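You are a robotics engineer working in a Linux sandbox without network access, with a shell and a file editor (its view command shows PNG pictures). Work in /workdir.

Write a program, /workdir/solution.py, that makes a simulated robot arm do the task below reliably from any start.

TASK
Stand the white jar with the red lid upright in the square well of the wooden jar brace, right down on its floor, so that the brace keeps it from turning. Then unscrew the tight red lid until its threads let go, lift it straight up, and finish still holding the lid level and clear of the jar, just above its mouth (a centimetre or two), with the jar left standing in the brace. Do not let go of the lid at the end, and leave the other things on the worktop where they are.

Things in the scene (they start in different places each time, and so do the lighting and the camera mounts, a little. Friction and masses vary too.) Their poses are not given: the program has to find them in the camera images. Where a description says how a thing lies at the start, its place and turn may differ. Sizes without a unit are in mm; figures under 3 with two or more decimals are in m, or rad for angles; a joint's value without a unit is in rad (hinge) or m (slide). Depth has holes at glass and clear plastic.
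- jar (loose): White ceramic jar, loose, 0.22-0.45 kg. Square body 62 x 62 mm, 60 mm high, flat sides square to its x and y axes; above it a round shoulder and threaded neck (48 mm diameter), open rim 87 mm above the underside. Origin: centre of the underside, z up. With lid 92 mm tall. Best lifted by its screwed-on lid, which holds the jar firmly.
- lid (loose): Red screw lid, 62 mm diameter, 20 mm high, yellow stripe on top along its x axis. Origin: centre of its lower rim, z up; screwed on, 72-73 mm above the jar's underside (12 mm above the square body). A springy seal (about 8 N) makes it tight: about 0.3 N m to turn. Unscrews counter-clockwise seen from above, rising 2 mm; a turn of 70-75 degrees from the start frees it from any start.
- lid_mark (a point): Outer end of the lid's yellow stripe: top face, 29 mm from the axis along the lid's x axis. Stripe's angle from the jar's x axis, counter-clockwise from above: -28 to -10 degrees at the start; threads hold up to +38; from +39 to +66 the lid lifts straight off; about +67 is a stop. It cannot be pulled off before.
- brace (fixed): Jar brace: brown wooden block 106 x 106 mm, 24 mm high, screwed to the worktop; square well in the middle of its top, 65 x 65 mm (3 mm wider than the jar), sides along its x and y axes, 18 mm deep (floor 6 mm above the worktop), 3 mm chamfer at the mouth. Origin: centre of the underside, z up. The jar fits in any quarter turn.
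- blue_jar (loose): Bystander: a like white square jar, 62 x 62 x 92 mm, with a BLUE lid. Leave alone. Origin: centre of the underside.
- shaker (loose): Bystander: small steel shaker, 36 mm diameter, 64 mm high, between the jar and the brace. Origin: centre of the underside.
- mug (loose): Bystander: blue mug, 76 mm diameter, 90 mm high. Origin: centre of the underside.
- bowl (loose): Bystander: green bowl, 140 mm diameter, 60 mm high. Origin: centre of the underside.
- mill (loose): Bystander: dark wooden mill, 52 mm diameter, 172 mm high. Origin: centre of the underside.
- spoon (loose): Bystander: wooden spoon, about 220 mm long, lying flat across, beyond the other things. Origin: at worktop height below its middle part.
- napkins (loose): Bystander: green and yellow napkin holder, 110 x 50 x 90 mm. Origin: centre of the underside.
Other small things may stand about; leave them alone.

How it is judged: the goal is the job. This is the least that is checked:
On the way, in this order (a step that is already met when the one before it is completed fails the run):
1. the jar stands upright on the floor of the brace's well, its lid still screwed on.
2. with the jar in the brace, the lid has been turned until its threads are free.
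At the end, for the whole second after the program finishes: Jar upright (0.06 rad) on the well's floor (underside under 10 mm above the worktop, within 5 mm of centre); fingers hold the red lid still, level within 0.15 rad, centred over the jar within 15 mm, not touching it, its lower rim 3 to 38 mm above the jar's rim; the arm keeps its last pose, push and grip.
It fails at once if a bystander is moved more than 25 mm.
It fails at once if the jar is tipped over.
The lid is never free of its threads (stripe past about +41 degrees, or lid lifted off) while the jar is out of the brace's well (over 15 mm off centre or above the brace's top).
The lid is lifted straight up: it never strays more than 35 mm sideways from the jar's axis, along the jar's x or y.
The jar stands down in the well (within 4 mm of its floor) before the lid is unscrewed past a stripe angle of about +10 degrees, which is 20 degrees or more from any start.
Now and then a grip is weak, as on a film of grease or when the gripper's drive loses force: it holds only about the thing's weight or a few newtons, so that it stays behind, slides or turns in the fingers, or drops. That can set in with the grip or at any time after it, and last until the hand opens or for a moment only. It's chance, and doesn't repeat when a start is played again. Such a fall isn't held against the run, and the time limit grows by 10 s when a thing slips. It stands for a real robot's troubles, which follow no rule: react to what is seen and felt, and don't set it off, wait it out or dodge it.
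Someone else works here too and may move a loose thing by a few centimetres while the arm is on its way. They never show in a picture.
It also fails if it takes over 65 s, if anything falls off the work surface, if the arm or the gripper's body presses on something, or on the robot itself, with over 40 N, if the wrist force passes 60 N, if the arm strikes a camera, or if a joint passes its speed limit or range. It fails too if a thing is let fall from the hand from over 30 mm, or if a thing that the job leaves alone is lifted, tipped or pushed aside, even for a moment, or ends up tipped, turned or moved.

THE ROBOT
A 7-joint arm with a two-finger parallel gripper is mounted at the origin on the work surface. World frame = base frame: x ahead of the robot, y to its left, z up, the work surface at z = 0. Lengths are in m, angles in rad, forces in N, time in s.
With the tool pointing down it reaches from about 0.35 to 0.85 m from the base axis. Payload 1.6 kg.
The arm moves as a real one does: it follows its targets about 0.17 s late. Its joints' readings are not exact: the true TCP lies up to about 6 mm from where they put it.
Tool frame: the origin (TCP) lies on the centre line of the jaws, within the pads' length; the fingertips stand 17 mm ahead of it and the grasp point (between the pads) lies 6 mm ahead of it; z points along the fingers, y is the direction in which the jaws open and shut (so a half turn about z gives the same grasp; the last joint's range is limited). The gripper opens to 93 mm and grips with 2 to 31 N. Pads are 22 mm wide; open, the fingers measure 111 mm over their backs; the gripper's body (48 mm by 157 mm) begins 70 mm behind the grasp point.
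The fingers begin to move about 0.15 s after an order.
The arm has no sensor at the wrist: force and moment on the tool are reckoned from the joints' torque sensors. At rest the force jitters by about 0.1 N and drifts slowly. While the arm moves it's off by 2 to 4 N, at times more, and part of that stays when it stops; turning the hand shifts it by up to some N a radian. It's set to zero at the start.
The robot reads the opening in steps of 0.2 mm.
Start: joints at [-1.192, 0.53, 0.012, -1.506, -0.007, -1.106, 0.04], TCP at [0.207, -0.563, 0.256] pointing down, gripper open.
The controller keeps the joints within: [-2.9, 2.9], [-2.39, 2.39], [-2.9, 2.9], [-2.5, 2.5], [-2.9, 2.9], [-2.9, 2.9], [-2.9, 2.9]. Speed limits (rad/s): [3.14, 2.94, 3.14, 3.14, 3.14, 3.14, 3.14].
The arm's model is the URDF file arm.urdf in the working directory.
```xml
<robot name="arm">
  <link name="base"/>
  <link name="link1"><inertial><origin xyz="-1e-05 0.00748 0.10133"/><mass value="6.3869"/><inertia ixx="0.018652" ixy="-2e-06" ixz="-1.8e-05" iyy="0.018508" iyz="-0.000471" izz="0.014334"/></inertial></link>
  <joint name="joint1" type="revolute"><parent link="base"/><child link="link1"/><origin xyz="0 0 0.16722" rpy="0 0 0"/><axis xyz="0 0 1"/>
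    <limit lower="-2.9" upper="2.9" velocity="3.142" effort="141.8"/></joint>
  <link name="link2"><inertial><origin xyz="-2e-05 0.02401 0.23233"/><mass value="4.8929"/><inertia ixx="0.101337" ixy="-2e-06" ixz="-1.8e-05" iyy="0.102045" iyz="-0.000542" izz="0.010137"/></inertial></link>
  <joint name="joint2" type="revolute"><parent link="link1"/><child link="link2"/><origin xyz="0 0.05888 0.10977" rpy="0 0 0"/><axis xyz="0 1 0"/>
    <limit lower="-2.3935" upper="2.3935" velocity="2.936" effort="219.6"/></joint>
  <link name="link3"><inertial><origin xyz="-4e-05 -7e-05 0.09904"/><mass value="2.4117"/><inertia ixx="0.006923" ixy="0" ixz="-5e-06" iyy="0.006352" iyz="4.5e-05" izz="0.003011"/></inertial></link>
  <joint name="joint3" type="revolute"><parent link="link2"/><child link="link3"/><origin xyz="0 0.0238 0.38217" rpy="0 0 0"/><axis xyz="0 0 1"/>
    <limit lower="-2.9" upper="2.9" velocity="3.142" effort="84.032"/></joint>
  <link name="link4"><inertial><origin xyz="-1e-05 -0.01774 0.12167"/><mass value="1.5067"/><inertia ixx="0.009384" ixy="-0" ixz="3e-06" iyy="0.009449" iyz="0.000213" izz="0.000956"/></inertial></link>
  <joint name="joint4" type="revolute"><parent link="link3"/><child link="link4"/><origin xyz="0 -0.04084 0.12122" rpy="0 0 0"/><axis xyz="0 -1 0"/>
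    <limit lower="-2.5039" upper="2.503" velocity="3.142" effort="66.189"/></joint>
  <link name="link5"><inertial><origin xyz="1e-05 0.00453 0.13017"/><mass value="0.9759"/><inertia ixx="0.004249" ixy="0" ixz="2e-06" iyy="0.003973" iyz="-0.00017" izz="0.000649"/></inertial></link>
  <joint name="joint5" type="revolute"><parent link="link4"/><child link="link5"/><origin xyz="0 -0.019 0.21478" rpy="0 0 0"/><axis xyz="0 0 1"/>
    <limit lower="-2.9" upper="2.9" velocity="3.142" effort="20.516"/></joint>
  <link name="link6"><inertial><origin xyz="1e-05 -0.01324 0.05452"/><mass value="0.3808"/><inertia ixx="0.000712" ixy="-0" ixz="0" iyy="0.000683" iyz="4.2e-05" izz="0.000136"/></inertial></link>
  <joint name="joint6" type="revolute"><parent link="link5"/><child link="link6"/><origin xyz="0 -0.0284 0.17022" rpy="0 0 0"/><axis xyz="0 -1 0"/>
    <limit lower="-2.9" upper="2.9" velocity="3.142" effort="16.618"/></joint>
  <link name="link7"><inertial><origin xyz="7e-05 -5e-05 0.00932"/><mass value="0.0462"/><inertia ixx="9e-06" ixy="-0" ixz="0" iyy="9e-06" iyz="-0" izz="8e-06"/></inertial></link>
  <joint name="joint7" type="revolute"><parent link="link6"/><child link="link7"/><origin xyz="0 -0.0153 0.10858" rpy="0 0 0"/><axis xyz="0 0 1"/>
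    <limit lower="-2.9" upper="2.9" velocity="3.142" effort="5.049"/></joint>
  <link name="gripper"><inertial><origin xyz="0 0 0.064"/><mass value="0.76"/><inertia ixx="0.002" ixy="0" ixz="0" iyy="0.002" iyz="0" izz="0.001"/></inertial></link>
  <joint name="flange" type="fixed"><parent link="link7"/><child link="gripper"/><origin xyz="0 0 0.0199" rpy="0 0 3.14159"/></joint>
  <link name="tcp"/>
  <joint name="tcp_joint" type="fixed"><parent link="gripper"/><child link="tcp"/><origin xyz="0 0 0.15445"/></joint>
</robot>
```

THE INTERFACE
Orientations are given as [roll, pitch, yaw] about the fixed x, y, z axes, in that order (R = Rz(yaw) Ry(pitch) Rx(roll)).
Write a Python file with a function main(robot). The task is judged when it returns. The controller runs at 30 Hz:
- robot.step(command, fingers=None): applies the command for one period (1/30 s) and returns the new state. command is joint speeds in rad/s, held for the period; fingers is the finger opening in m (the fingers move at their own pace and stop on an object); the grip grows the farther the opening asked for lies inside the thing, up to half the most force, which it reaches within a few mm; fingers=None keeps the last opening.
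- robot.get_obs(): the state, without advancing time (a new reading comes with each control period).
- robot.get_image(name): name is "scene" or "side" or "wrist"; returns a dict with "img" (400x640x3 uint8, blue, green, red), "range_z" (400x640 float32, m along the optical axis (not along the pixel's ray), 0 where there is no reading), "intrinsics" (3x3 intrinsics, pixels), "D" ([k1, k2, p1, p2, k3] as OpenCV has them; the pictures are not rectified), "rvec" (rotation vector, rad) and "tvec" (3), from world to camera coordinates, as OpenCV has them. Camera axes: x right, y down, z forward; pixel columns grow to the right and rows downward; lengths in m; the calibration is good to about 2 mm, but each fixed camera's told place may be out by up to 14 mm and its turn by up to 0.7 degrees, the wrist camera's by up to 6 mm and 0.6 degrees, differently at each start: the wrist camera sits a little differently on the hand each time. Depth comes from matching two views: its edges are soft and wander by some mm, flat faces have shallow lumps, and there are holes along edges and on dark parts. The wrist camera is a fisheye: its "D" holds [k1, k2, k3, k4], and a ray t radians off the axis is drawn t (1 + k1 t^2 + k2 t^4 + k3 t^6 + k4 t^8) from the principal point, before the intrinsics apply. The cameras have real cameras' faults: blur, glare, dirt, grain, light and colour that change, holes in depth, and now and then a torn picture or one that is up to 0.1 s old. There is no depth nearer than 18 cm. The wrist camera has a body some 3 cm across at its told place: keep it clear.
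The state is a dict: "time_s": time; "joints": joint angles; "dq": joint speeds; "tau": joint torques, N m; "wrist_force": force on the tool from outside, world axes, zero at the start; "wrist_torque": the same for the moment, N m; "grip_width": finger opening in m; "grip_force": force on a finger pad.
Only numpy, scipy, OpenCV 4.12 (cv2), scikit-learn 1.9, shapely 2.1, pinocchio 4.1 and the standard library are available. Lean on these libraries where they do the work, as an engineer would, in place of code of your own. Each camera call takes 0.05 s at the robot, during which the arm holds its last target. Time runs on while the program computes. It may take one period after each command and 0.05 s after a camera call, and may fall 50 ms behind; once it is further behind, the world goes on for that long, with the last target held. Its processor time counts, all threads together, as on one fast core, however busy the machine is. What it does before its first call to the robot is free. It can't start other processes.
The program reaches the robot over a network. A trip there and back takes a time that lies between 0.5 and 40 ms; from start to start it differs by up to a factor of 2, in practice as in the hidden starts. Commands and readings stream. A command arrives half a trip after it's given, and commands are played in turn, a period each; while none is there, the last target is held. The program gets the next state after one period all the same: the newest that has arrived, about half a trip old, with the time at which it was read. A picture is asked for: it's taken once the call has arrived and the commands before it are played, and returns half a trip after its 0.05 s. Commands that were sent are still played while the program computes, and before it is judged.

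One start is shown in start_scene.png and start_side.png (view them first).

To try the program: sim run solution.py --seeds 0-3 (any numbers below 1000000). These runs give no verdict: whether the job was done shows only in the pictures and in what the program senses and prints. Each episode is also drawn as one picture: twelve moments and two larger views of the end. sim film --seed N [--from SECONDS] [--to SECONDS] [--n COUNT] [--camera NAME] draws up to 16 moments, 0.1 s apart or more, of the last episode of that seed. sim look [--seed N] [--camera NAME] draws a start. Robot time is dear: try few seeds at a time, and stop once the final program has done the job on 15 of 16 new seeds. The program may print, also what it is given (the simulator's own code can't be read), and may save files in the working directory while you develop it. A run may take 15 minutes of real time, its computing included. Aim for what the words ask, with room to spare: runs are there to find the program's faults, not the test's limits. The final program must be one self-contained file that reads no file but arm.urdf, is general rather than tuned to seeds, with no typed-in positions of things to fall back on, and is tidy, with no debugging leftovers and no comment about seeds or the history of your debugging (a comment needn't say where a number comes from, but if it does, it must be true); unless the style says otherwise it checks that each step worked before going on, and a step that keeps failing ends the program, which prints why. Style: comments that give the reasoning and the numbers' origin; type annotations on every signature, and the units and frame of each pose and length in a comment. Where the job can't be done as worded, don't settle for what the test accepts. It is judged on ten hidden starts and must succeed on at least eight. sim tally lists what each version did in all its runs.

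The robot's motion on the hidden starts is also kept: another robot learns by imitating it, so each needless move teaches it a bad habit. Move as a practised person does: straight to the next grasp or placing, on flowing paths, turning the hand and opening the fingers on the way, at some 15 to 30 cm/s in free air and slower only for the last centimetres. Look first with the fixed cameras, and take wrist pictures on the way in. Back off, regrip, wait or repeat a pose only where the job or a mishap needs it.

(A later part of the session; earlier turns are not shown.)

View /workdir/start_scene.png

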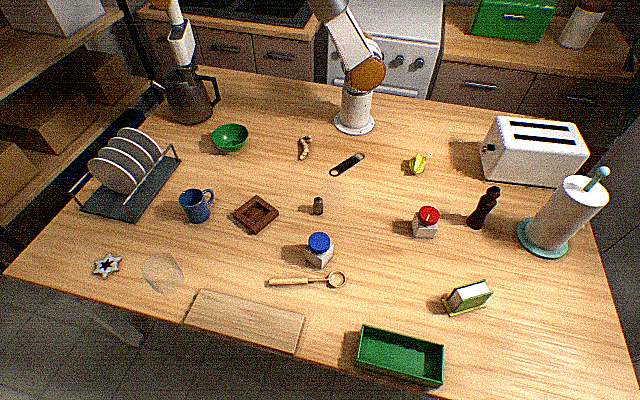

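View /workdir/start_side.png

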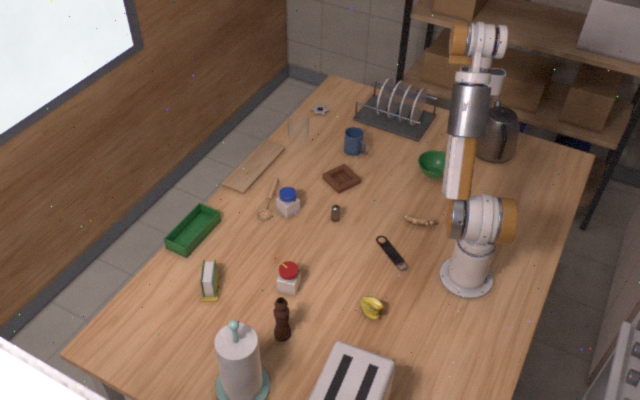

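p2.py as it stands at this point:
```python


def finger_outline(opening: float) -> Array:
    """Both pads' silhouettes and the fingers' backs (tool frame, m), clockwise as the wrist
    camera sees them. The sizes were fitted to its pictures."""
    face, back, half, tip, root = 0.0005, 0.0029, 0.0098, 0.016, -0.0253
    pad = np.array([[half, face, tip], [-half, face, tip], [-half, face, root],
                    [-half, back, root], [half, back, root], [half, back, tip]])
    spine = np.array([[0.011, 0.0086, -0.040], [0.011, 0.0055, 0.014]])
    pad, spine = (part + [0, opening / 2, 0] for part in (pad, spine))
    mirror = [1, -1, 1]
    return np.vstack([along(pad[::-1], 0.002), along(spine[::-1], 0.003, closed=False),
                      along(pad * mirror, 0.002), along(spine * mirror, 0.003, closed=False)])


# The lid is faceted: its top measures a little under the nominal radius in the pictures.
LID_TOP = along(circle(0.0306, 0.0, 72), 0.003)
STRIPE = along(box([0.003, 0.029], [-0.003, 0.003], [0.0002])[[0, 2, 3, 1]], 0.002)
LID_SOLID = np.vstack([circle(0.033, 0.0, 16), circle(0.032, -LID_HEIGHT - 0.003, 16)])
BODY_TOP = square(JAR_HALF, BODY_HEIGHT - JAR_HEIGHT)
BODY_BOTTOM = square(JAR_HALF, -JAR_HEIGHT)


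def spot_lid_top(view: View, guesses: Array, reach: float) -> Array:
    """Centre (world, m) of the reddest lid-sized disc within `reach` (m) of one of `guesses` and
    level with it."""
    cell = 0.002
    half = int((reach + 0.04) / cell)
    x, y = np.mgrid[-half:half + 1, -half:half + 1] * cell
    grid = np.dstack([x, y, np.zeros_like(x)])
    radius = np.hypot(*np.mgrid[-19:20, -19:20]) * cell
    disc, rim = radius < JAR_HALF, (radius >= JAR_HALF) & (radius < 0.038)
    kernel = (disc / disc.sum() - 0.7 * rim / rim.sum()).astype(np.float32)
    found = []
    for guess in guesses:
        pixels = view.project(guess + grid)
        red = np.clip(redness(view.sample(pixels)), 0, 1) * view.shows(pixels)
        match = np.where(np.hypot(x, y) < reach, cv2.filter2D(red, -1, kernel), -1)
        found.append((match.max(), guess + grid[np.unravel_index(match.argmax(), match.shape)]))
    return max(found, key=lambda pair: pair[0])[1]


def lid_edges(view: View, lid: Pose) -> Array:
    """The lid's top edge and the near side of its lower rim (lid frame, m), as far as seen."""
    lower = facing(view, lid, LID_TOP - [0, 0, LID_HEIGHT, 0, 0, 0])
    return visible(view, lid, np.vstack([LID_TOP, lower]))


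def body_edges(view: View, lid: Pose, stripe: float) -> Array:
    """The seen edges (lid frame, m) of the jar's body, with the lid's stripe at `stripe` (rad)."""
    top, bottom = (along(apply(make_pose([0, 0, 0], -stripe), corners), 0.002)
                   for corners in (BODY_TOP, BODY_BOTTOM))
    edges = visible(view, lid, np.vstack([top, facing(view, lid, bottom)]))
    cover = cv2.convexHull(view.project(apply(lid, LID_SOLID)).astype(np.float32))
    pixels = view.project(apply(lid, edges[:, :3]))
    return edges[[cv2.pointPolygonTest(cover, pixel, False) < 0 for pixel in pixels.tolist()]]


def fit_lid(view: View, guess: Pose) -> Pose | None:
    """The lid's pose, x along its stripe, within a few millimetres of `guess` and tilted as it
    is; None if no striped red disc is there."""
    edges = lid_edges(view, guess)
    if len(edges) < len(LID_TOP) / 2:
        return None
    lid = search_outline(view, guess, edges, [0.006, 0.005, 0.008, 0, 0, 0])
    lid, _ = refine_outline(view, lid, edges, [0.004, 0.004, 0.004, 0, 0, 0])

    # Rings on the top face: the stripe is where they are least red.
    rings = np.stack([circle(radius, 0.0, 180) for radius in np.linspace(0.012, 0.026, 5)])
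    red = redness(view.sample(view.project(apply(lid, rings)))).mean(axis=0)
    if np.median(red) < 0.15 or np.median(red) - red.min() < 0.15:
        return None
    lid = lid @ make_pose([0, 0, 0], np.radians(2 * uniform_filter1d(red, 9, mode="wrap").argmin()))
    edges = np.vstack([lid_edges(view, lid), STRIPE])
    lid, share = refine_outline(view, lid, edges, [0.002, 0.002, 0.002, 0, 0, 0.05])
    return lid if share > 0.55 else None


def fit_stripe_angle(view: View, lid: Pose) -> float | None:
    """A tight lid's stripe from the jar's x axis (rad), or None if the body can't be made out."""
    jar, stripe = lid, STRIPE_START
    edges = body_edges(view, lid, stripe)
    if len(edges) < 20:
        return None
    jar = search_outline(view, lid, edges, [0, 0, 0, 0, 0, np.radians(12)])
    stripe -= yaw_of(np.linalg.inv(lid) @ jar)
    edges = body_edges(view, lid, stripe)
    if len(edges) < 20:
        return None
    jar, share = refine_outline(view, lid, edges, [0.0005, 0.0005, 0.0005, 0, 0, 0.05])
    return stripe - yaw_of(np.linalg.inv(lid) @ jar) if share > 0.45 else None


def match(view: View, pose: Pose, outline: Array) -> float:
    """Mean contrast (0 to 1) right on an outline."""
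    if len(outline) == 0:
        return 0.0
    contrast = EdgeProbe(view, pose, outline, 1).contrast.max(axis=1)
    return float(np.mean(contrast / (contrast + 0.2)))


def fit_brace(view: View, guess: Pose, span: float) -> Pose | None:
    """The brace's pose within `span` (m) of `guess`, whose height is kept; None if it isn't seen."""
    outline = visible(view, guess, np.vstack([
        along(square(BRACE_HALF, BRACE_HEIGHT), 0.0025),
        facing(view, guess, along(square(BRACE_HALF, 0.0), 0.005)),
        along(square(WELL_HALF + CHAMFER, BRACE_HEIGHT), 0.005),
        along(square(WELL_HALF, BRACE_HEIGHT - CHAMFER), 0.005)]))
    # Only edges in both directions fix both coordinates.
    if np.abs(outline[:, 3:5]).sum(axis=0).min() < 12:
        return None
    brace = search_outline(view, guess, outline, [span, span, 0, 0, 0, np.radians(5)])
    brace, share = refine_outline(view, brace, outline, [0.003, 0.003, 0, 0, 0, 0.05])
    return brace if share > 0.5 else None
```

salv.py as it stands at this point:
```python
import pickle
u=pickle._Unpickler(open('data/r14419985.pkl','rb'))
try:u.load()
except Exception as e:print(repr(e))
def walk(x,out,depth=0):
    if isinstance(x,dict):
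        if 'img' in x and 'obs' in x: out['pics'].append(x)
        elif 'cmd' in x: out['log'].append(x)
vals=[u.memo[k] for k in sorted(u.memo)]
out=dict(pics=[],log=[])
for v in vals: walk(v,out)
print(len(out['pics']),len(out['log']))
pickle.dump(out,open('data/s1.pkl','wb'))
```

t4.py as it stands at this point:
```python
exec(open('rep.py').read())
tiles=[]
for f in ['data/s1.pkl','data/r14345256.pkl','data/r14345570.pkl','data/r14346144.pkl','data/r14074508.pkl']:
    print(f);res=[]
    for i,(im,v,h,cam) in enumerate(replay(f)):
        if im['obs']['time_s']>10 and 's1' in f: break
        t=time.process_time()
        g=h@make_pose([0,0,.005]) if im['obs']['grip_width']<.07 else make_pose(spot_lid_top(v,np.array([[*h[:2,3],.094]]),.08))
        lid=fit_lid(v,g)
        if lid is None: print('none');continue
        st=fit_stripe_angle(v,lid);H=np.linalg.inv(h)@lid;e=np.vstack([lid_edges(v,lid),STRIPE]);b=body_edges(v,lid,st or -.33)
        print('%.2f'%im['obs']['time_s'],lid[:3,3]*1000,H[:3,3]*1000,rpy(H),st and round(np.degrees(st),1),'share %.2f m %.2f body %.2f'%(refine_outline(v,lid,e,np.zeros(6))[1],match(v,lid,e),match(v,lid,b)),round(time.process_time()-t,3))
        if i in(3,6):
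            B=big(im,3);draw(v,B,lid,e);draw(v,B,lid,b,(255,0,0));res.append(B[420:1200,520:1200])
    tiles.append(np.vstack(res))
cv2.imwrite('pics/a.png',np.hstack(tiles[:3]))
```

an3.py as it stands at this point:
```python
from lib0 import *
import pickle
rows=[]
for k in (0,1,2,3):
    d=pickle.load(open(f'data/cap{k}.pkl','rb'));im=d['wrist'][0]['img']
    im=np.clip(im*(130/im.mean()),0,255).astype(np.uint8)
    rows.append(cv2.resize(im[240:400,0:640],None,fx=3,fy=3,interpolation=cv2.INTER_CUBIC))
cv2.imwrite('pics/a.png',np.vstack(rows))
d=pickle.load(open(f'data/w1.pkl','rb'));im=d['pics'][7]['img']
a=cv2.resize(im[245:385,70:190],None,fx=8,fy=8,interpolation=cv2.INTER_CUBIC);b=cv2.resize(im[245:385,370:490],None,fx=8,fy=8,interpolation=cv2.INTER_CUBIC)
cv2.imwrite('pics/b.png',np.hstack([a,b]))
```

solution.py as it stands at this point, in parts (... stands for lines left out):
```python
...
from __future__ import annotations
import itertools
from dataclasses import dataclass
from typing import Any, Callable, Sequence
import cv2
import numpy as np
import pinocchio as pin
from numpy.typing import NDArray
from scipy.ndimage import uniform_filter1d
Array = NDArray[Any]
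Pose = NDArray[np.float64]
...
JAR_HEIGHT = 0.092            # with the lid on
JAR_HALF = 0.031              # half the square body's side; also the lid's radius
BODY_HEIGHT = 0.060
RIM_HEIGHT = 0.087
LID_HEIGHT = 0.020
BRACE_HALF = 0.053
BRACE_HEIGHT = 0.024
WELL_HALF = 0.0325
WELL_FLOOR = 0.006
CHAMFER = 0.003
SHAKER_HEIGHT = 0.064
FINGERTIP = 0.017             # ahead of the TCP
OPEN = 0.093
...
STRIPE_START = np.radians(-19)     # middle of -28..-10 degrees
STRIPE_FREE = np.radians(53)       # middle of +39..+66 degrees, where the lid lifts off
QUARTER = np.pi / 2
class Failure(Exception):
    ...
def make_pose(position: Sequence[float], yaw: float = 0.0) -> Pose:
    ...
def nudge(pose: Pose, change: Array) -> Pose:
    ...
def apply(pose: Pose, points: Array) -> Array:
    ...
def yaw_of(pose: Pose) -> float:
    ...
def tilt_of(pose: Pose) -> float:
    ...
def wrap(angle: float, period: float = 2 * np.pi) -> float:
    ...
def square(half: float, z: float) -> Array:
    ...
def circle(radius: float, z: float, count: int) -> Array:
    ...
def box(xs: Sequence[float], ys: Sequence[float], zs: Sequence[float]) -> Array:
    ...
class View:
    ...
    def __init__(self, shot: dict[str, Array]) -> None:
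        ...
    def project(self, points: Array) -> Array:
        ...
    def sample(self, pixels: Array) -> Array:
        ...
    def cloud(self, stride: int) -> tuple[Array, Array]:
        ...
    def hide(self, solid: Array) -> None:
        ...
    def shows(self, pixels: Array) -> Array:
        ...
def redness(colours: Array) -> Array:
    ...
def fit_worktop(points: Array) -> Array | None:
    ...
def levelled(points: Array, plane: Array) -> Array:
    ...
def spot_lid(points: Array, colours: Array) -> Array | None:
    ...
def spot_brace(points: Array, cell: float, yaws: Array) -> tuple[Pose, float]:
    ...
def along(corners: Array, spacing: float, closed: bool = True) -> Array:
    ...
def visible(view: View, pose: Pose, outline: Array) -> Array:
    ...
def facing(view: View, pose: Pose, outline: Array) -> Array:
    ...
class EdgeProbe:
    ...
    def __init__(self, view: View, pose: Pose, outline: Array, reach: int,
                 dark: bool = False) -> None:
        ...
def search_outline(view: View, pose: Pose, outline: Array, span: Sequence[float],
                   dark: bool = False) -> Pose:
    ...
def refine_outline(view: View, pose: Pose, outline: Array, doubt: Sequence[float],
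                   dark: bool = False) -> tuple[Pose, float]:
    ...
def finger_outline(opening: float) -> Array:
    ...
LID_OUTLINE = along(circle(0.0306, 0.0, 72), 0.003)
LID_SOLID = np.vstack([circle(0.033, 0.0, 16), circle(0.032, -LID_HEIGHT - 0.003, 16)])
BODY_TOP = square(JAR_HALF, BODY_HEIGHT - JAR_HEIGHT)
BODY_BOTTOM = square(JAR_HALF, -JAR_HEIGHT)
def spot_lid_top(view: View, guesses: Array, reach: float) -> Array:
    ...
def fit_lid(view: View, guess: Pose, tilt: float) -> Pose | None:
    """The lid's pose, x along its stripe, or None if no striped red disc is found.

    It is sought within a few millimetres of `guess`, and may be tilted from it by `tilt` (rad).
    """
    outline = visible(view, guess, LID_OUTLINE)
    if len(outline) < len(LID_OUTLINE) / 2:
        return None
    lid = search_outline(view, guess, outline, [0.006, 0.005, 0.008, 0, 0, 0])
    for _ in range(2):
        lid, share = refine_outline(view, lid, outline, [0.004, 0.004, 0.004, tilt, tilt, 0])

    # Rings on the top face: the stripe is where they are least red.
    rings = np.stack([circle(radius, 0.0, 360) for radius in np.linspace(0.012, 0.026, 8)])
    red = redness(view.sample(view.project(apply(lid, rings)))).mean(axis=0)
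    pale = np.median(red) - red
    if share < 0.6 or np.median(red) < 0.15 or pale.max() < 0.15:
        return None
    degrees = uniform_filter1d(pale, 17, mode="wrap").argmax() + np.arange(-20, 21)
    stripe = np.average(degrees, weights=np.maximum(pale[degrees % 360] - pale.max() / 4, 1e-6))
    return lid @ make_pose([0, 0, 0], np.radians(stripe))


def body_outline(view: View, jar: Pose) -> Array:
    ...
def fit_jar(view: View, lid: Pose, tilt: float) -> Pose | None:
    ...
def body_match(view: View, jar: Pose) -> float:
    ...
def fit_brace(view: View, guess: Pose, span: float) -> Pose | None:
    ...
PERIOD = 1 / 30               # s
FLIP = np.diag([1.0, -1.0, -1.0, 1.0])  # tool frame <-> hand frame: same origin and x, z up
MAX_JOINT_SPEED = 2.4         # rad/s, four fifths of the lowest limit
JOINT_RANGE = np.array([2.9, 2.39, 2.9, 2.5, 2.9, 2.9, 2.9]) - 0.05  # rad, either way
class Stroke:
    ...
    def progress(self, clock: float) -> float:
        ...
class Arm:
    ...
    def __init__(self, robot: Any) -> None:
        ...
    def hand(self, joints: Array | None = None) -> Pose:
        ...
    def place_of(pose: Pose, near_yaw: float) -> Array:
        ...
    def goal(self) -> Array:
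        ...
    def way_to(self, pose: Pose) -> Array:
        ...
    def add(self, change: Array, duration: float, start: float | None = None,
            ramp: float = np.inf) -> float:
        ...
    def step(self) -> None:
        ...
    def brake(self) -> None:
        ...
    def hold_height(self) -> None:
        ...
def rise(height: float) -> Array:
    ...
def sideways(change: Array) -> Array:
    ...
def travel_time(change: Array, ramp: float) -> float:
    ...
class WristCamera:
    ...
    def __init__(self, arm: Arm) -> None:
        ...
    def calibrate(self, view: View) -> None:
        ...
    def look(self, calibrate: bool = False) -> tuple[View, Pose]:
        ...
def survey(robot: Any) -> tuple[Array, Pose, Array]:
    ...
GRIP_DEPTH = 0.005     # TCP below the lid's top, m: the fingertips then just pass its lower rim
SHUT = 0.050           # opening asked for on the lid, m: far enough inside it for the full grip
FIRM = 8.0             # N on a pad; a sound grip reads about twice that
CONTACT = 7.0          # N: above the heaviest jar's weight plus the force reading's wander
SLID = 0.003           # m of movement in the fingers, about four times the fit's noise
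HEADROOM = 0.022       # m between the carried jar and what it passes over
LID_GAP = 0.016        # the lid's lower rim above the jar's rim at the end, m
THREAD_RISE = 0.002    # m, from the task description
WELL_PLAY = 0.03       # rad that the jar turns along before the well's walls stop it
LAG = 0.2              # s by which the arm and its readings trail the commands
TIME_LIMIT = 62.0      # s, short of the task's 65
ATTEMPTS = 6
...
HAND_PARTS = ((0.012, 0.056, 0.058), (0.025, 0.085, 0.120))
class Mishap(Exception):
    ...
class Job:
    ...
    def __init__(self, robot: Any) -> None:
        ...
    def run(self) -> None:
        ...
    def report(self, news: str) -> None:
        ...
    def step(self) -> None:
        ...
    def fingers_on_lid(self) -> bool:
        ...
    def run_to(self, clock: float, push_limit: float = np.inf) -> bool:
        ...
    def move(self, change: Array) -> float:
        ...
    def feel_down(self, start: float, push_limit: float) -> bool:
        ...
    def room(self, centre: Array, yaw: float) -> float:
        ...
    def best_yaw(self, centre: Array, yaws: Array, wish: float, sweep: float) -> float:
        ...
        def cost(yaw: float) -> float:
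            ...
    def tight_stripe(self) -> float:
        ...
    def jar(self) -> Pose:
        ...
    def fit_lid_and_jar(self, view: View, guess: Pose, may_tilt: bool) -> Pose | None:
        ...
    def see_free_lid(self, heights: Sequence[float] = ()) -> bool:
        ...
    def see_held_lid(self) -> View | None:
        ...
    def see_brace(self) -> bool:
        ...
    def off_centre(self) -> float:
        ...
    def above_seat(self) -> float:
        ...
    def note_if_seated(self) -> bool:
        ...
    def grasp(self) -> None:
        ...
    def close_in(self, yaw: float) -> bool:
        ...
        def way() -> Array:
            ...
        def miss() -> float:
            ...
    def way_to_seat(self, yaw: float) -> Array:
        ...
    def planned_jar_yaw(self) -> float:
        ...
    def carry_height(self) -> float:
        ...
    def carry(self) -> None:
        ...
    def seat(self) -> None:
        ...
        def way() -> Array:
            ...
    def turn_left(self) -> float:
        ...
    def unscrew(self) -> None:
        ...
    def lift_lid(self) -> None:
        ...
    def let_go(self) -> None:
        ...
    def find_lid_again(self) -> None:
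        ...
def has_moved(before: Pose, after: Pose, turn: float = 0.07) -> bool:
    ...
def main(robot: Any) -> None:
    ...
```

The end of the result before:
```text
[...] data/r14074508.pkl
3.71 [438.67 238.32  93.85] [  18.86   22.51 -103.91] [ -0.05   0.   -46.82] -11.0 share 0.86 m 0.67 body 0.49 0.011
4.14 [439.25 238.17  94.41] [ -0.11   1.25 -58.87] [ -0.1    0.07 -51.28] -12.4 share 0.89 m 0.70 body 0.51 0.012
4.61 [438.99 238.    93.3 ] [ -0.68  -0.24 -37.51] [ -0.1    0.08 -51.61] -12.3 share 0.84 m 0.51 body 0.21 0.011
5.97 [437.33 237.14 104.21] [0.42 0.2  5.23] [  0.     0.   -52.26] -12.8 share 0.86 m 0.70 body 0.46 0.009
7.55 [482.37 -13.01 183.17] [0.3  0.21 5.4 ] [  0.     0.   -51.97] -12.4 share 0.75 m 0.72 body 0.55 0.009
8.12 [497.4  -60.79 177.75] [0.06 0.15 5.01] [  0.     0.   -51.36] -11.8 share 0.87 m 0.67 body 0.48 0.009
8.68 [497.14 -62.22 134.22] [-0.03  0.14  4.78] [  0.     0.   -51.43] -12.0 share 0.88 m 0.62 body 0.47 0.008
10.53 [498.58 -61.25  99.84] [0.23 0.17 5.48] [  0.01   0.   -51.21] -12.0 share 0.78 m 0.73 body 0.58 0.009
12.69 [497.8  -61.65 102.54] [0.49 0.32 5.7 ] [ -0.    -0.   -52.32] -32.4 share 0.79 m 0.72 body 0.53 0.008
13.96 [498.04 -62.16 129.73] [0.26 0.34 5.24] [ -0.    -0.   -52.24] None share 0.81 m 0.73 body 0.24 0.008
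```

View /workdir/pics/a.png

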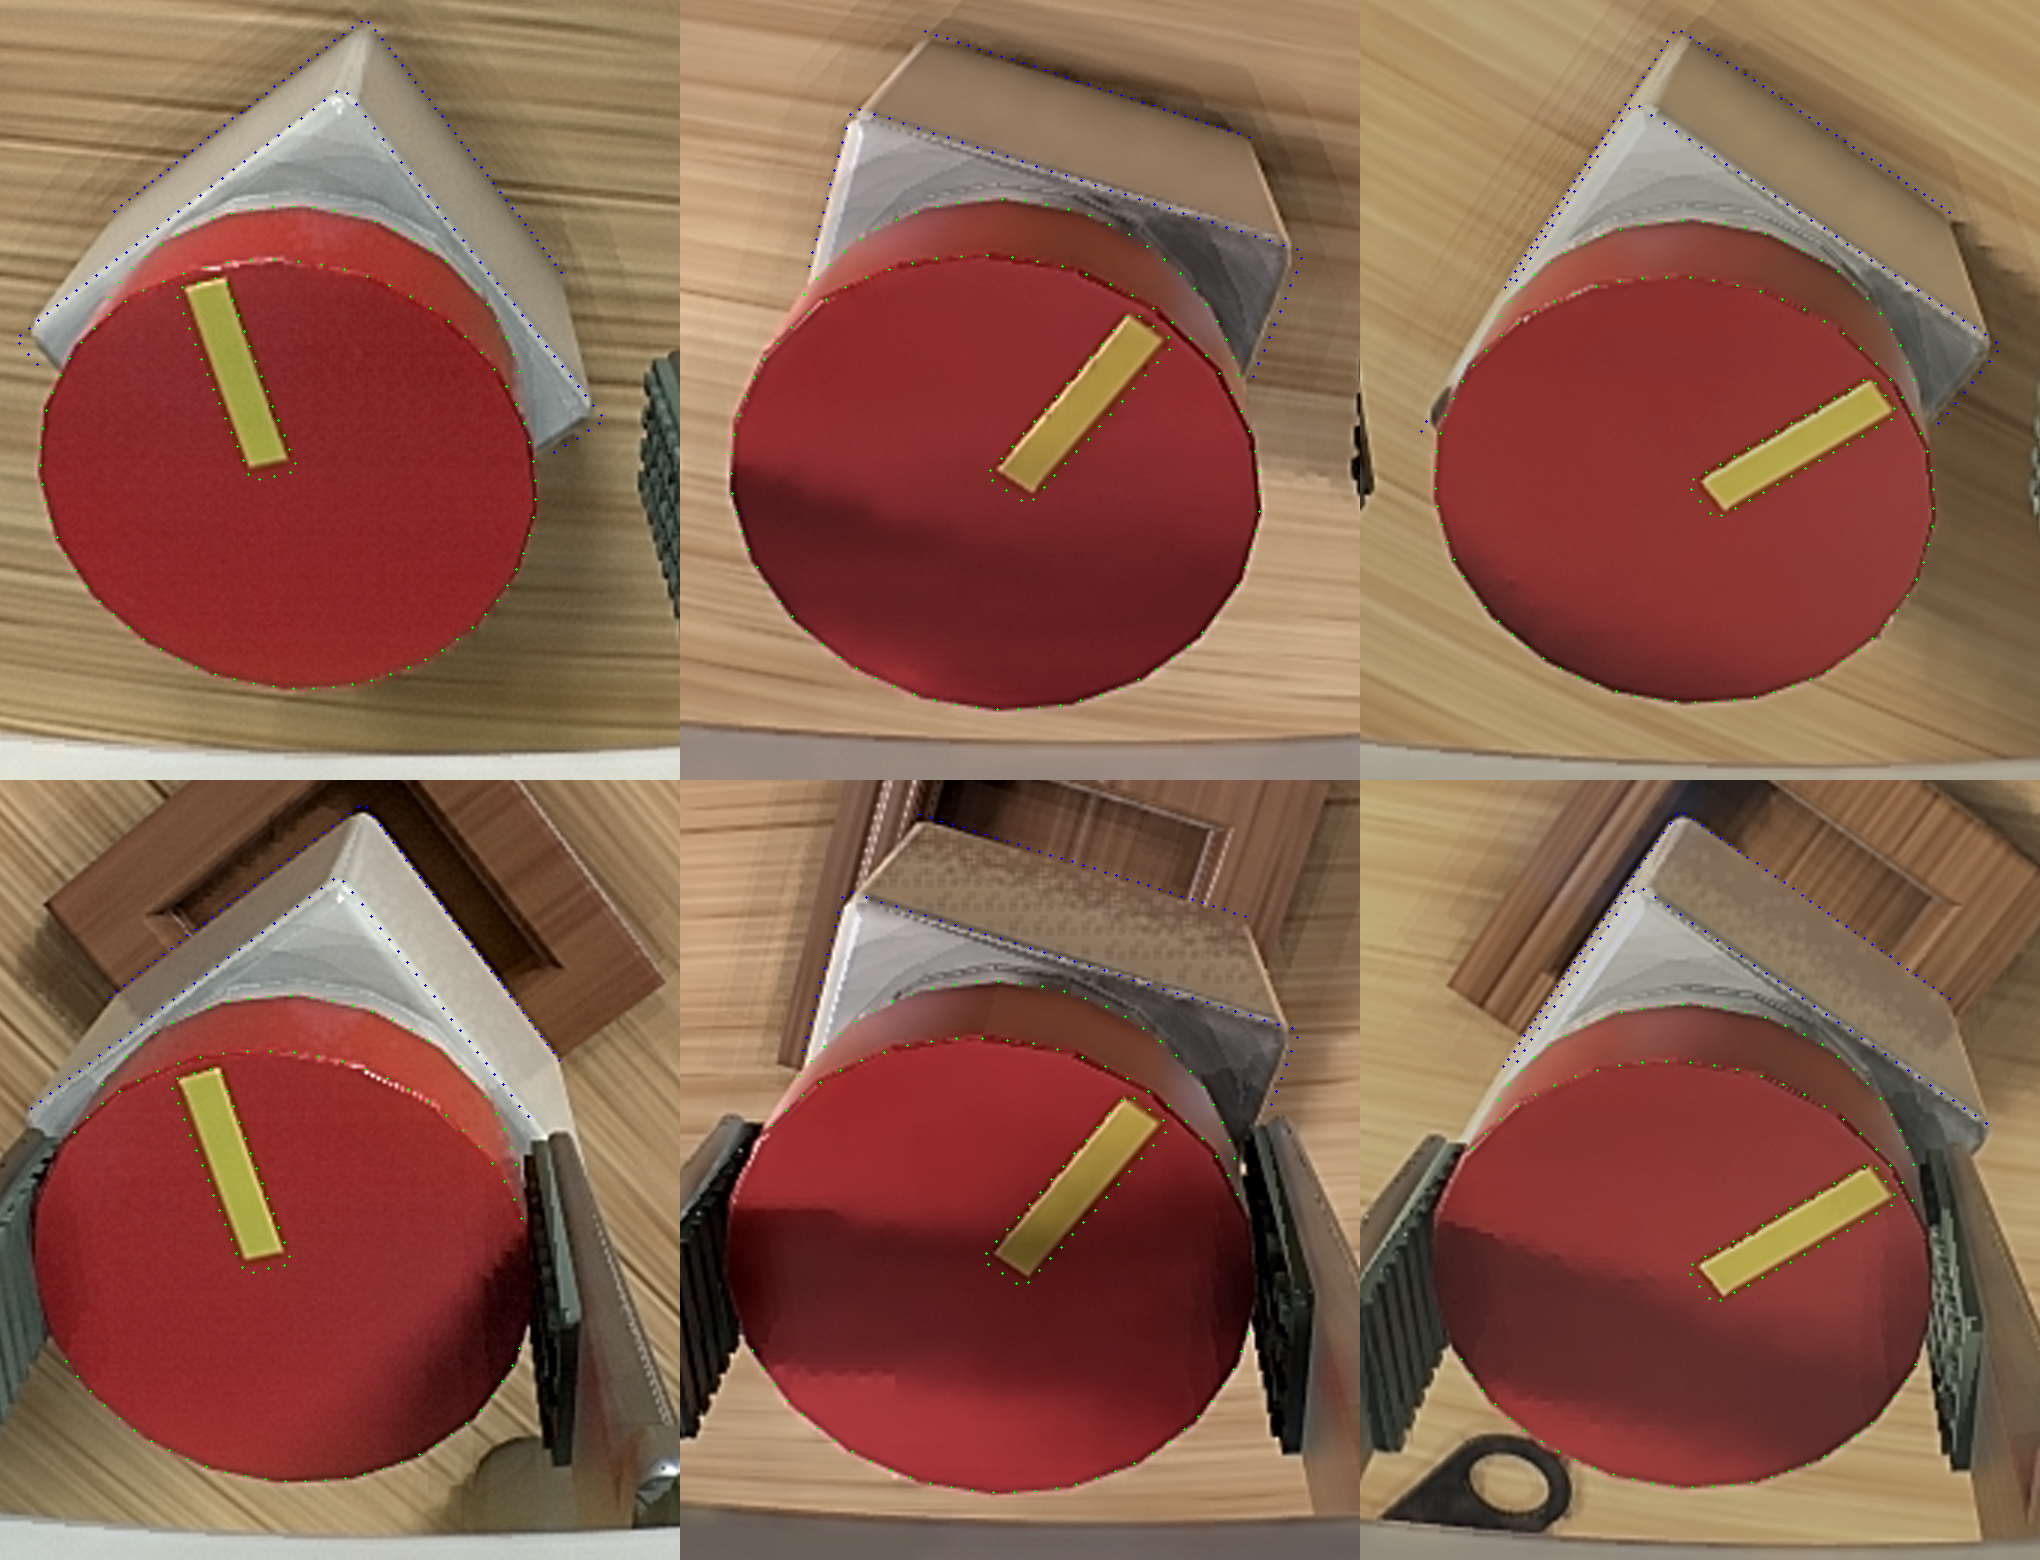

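```bash
cd /workdir; python3 - <<'E'
s=open('p2.py').read()
s=s.replace("box([0.003, 0.029], [-0.003, 0.003], [0.0002])","box([0.004, 0.029], [-0.0025, 0.0025], [0.0003])")
s=s.replace('''def fit_brace(''','''def fit_askew(view: View, guess: Pose, stripe: float | None) -> Pose | None:
    """Like `fit_lid`, for a lid that may have been knocked up to some 20 degrees out of true.

    `stripe` (rad) says how the jar's body is turned under it, or is None for a loosened lid.
    """
    def edges(lid: Pose) -> Array:
        """All that should be seen of the lid, and of the jar if it is fast to it."""
        body = [] if stripe is None else [body_edges(view, lid, stripe)]
        return np.vstack([lid_edges(view, lid), STRIPE, *body])

    plain = fit_lid(view, guess)
    # A tilt is believed only if it explains the picture clearly better than none does.
    best, to_beat = plain, 0.0 if plain is None else match(view, plain, edges(plain)) + 0.03
    for roll, pitch in ((0, 0), (0.2, 0), (-0.2, 0), (0, 0.2), (0, -0.2)):
        lid = fit_lid(view, nudge(guess, np.array([0, 0, 0, roll, pitch, 0])), 0.1)
        if lid is None:
            continue
        if stripe is not None:
            lid = search_outline(view, lid, edges(lid), [0, 0, 0, 0.08, 0.08, 0])
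            lid, _ = refine_outline(view, lid, edges(lid), [0.002, 0.002, 0.002, 0.05, 0.05, 0.02])
        score = match(view, lid, edges(lid))
        if score > to_beat:
            best, to_beat = lid, score
    return best


def fit_brace(''')
s=s.replace('''def fit_lid(view: View, guess: Pose) -> Pose | None:
    """The lid's pose, x along its stripe, within a few millimetres of `guess` and tilted as it
    is; None if no striped red disc is there."""''','''def fit_lid(view: View, guess: Pose, tilt: float = 0.0) -> Pose | None:
    """The lid's pose, x along its stripe, within a few millimetres and about `tilt` (rad) of
    `guess`; None if no striped red disc is there."""''')
s=s.replace("[0.004, 0.004, 0.004, 0, 0, 0]","[0.004, 0.004, 0.004, tilt, tilt, 0]").replace("[0.002, 0.002, 0.002, 0, 0, 0.05]","[0.002, 0.002, 0.002, tilt, tilt, 0.05]")
open('p2.py','w').write(s)
E
cat > t5.py <<'E'
exec(open('rep.py').read())
F=['data/s1.pkl','data/r14345256.pkl','data/r14345570.pkl','data/r14346144.pkl','data/r14074508.pkl']
S=[]
for f in F:
    for i,(im,v,h,cam) in enumerate(replay(f)):
        if 2<i<8 and im['obs']['grip_width']<.07:
            lid=fit_lid(v,h@make_pose([0,0,.005]));S.append((v,lid,fit_stripe_angle(v,lid),h,f,i,im))
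T0,B0=BODY_TOP,BODY_BOTTOM
for hh in (.031,.0306,.0303,.030,.0297,.0294):
    r=[]
    for z in (-.032,-.092):
        BODY_TOP=square(hh,-.032);BODY_BOTTOM=square(hh,-.092);m=[]
        for v,lid,st,*_ in S:
            e=body_edges(v,lid,st);e=e[abs(e[:,2]-z)<.001];c=EdgeProbe(v,lid,e,0).contrast;m.append(np.mean(c/(c+.2)))
        r.append(round(np.mean(m),3))
    print(hh,r)
BODY_TOP,BODY_BOTTOM=T0,B0
# brace: contrast along each model edge against its size
tiles=[];B=[]
for v,lid,st,h,f,i,im in S:
    if i<5: continue
    v.hide(apply(lid,LID_SOLID));v.hide(apply(lid@make_pose([0,0,0],-st),np.vstack([T0,B0])*[1.06,1.06,1]))
    P=v.cloud(3)[0];pl=fit_worktop(P);P=levelled(P,pl);P=P[(abs(P[:,:2]-h[:2,3]).max(1)<.13)&(abs(P[:,2])<.035)]
    g,sc=spot_brace(P,.003,np.radians(np.arange(0,90,5)));g[2,3]=pl@[*g[:2,3],1];b=fit_brace(v,g,.006)
    print(f,i,g[:2,3]*1000,b is not None and (b[:3,3]*1000,rpy(b)[2]))
    if b is None: continue
    B.append((v,b))
    if i==7:
        I=big(im,3);draw(v,I,b,visible(v,b,np.vstack([along(square(.053,.024),.003),along(square(.0355,.024),.003),along(square(.0325,.021),.003),facing(v,b,along(square(.053,0),.003))])));tiles.append(I[200:850,500:1250])
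for nm,hf,z in(('top',.053,.024),('bot',.053,0),('mouth',.0355,.024),('well',.0325,.021)):
    r=[]
    for d in np.arange(-3,3.1,.5)/1000:
        m=[]
        for v,b in B:
            e=along(square(hf+d,z),.003);e=visible(v,b,facing(v,b,e) if nm=='bot' else e)
            if len(e): c=EdgeProbe(v,b,e,0).contrast;m.append(np.mean(c/(c+.2)))
        r.append(np.mean(m)*100)
    print(nm,np.array(r))
while len(tiles)<6:tiles.append(tiles[0]*0)
cv2.imwrite('pics/a.png',np.vstack([np.hstack(tiles[:3]),np.hstack(tiles[3:6])]))
tiles=[]
for i,(im,v,h,cam) in enumerate(replay(F[0])):
    if i<3: continue
    t=time.process_time()
    g=h@make_pose([0,0,.004]) if im['obs']['grip_width']<.07 else make_pose(spot_lid_top(v,np.array([[*h[:2,3],z] for z in(.094,.1,.11,.118)]),.08))
    lid=fit_askew(v,g,np.radians(-21))
    print('%.2f'%im['obs']['time_s'],lid is not None and (lid[:3,3]*1000,rpy(lid)),round(time.process_time()-t,3))
    if i>=22 and i%2==0:
        I=big(im,2)
        if lid is not None:draw(v,I,lid,np.vstack([lid_edges(v,lid),STRIPE,body_edges(v,lid,np.radians(-21))]),S=2)
        tiles.append(I[150:800,300:900])
cv2.imwrite('pics/b.png',np.vstack([np.hstack(tiles[:3]),np.hstack(tiles[3:6])]))
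E
OMP_NUM_THREADS=1 python3 t5.py
```

View /workdir/pics/a.png

View /workdir/pics/b.png

```text
0.031 [np.float32(0.406), np.float32(0.629)]
0.0306 [np.float32(0.382), np.float32(0.622)]
0.0303 [np.float32(0.354), np.float32(0.575)]
0.03 [np.float32(0.307), np.float32(0.489)]
0.0297 [np.float32(0.251), np.float32(0.376)]
0.0294 [np.float32(0.218), np.float32(0.275)]
data/s1.pkl 5 [593.44 179.12] (array([593.43, 180.02,   4.01]), np.float64(85.24878841663289))
data/s1.pkl 6 [591.93 177.13] (array([592.91, 178.95,   4.34]), np.float64(85.18968265305475))
data/s1.pkl 7 [592.96 178.1 ] (array([592.87, 178.92,   4.33]), np.float64(85.1347188807957))
data/r14345256.pkl 5 [519.31 105.16] (array([519.8 , 103.4 ,   2.63]), np.float64(70.77617510356134))
data/r14345256.pkl 6 [520.64 102.97] (array([517.13,  96.06,   2.72]), np.float64(69.28380591238563))
data/r14345256.pkl 7 [520.63 104.62] (array([522.45, 102.66,   2.6 ]), np.float64(70.55147789308495))
data/r14345570.pkl 5 [506.07 -60.73] (array([506.32, -59.84,   2.55]), np.float64(64.00463084324309))
data/r14345570.pkl 6 [505.45 -59.43] (array([506.62, -59.91,   2.47]), np.float64(64.25278032135189))
data/r14345570.pkl 7 [505.02 -61.38] (array([506.9 , -60.07,   2.37]), np.float64(64.46828286131816))
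data/r14346144.pkl 5 [ 460.34 -166.52] (array([ 462.02, -166.84,    2.29]), np.float64(71.55900569380508))
data/r14346144.pkl 6 [ 460.34 -167.85] (array([ 462.12, -167.33,    2.26]), np.float64(71.72070628272414))
data/r14346144.pkl 7 [ 461.28 -167.94] (array([ 461.84, -167.22,    2.22]), np.float64(71.94957212670383))
data/r14074508.pkl 5 [496.02 -62.38] (array([498.05, -61.9 ,   2.02]), np.float64(13.355516064516996))
data/r14074508.pkl 6 [498.82 -63.74] (array([498.01, -61.68,   1.99]), np.float64(13.305539645642664))
data/r14074508.pkl 7 [497.17 -63.01] (array([497.97, -61.54,   1.91]), np.float64(13.240325329274059))
top [17.69 21.83 27.1  32.04 37.39 43.46 45.08 41.22 35.59 31.98 30.11 27.32 24.45]
Traceback (most recent call last):
  File "/workdir/t5.py", line 35, in <module>
    e=along(square(hf+d,z),.003);e=visible(v,b,facing(v,b,e) if nm=='bot' else e)
                                   ~~~~~~~^^^^^^^^^^^^^^^^^^^^^^^^^^^^^^^^^^^^^^^
  File "<string>", line 244, in visible
  File "<string>", line 126, in project
AttributeError: 'NoneType' object has no attribute 'reshape'
```

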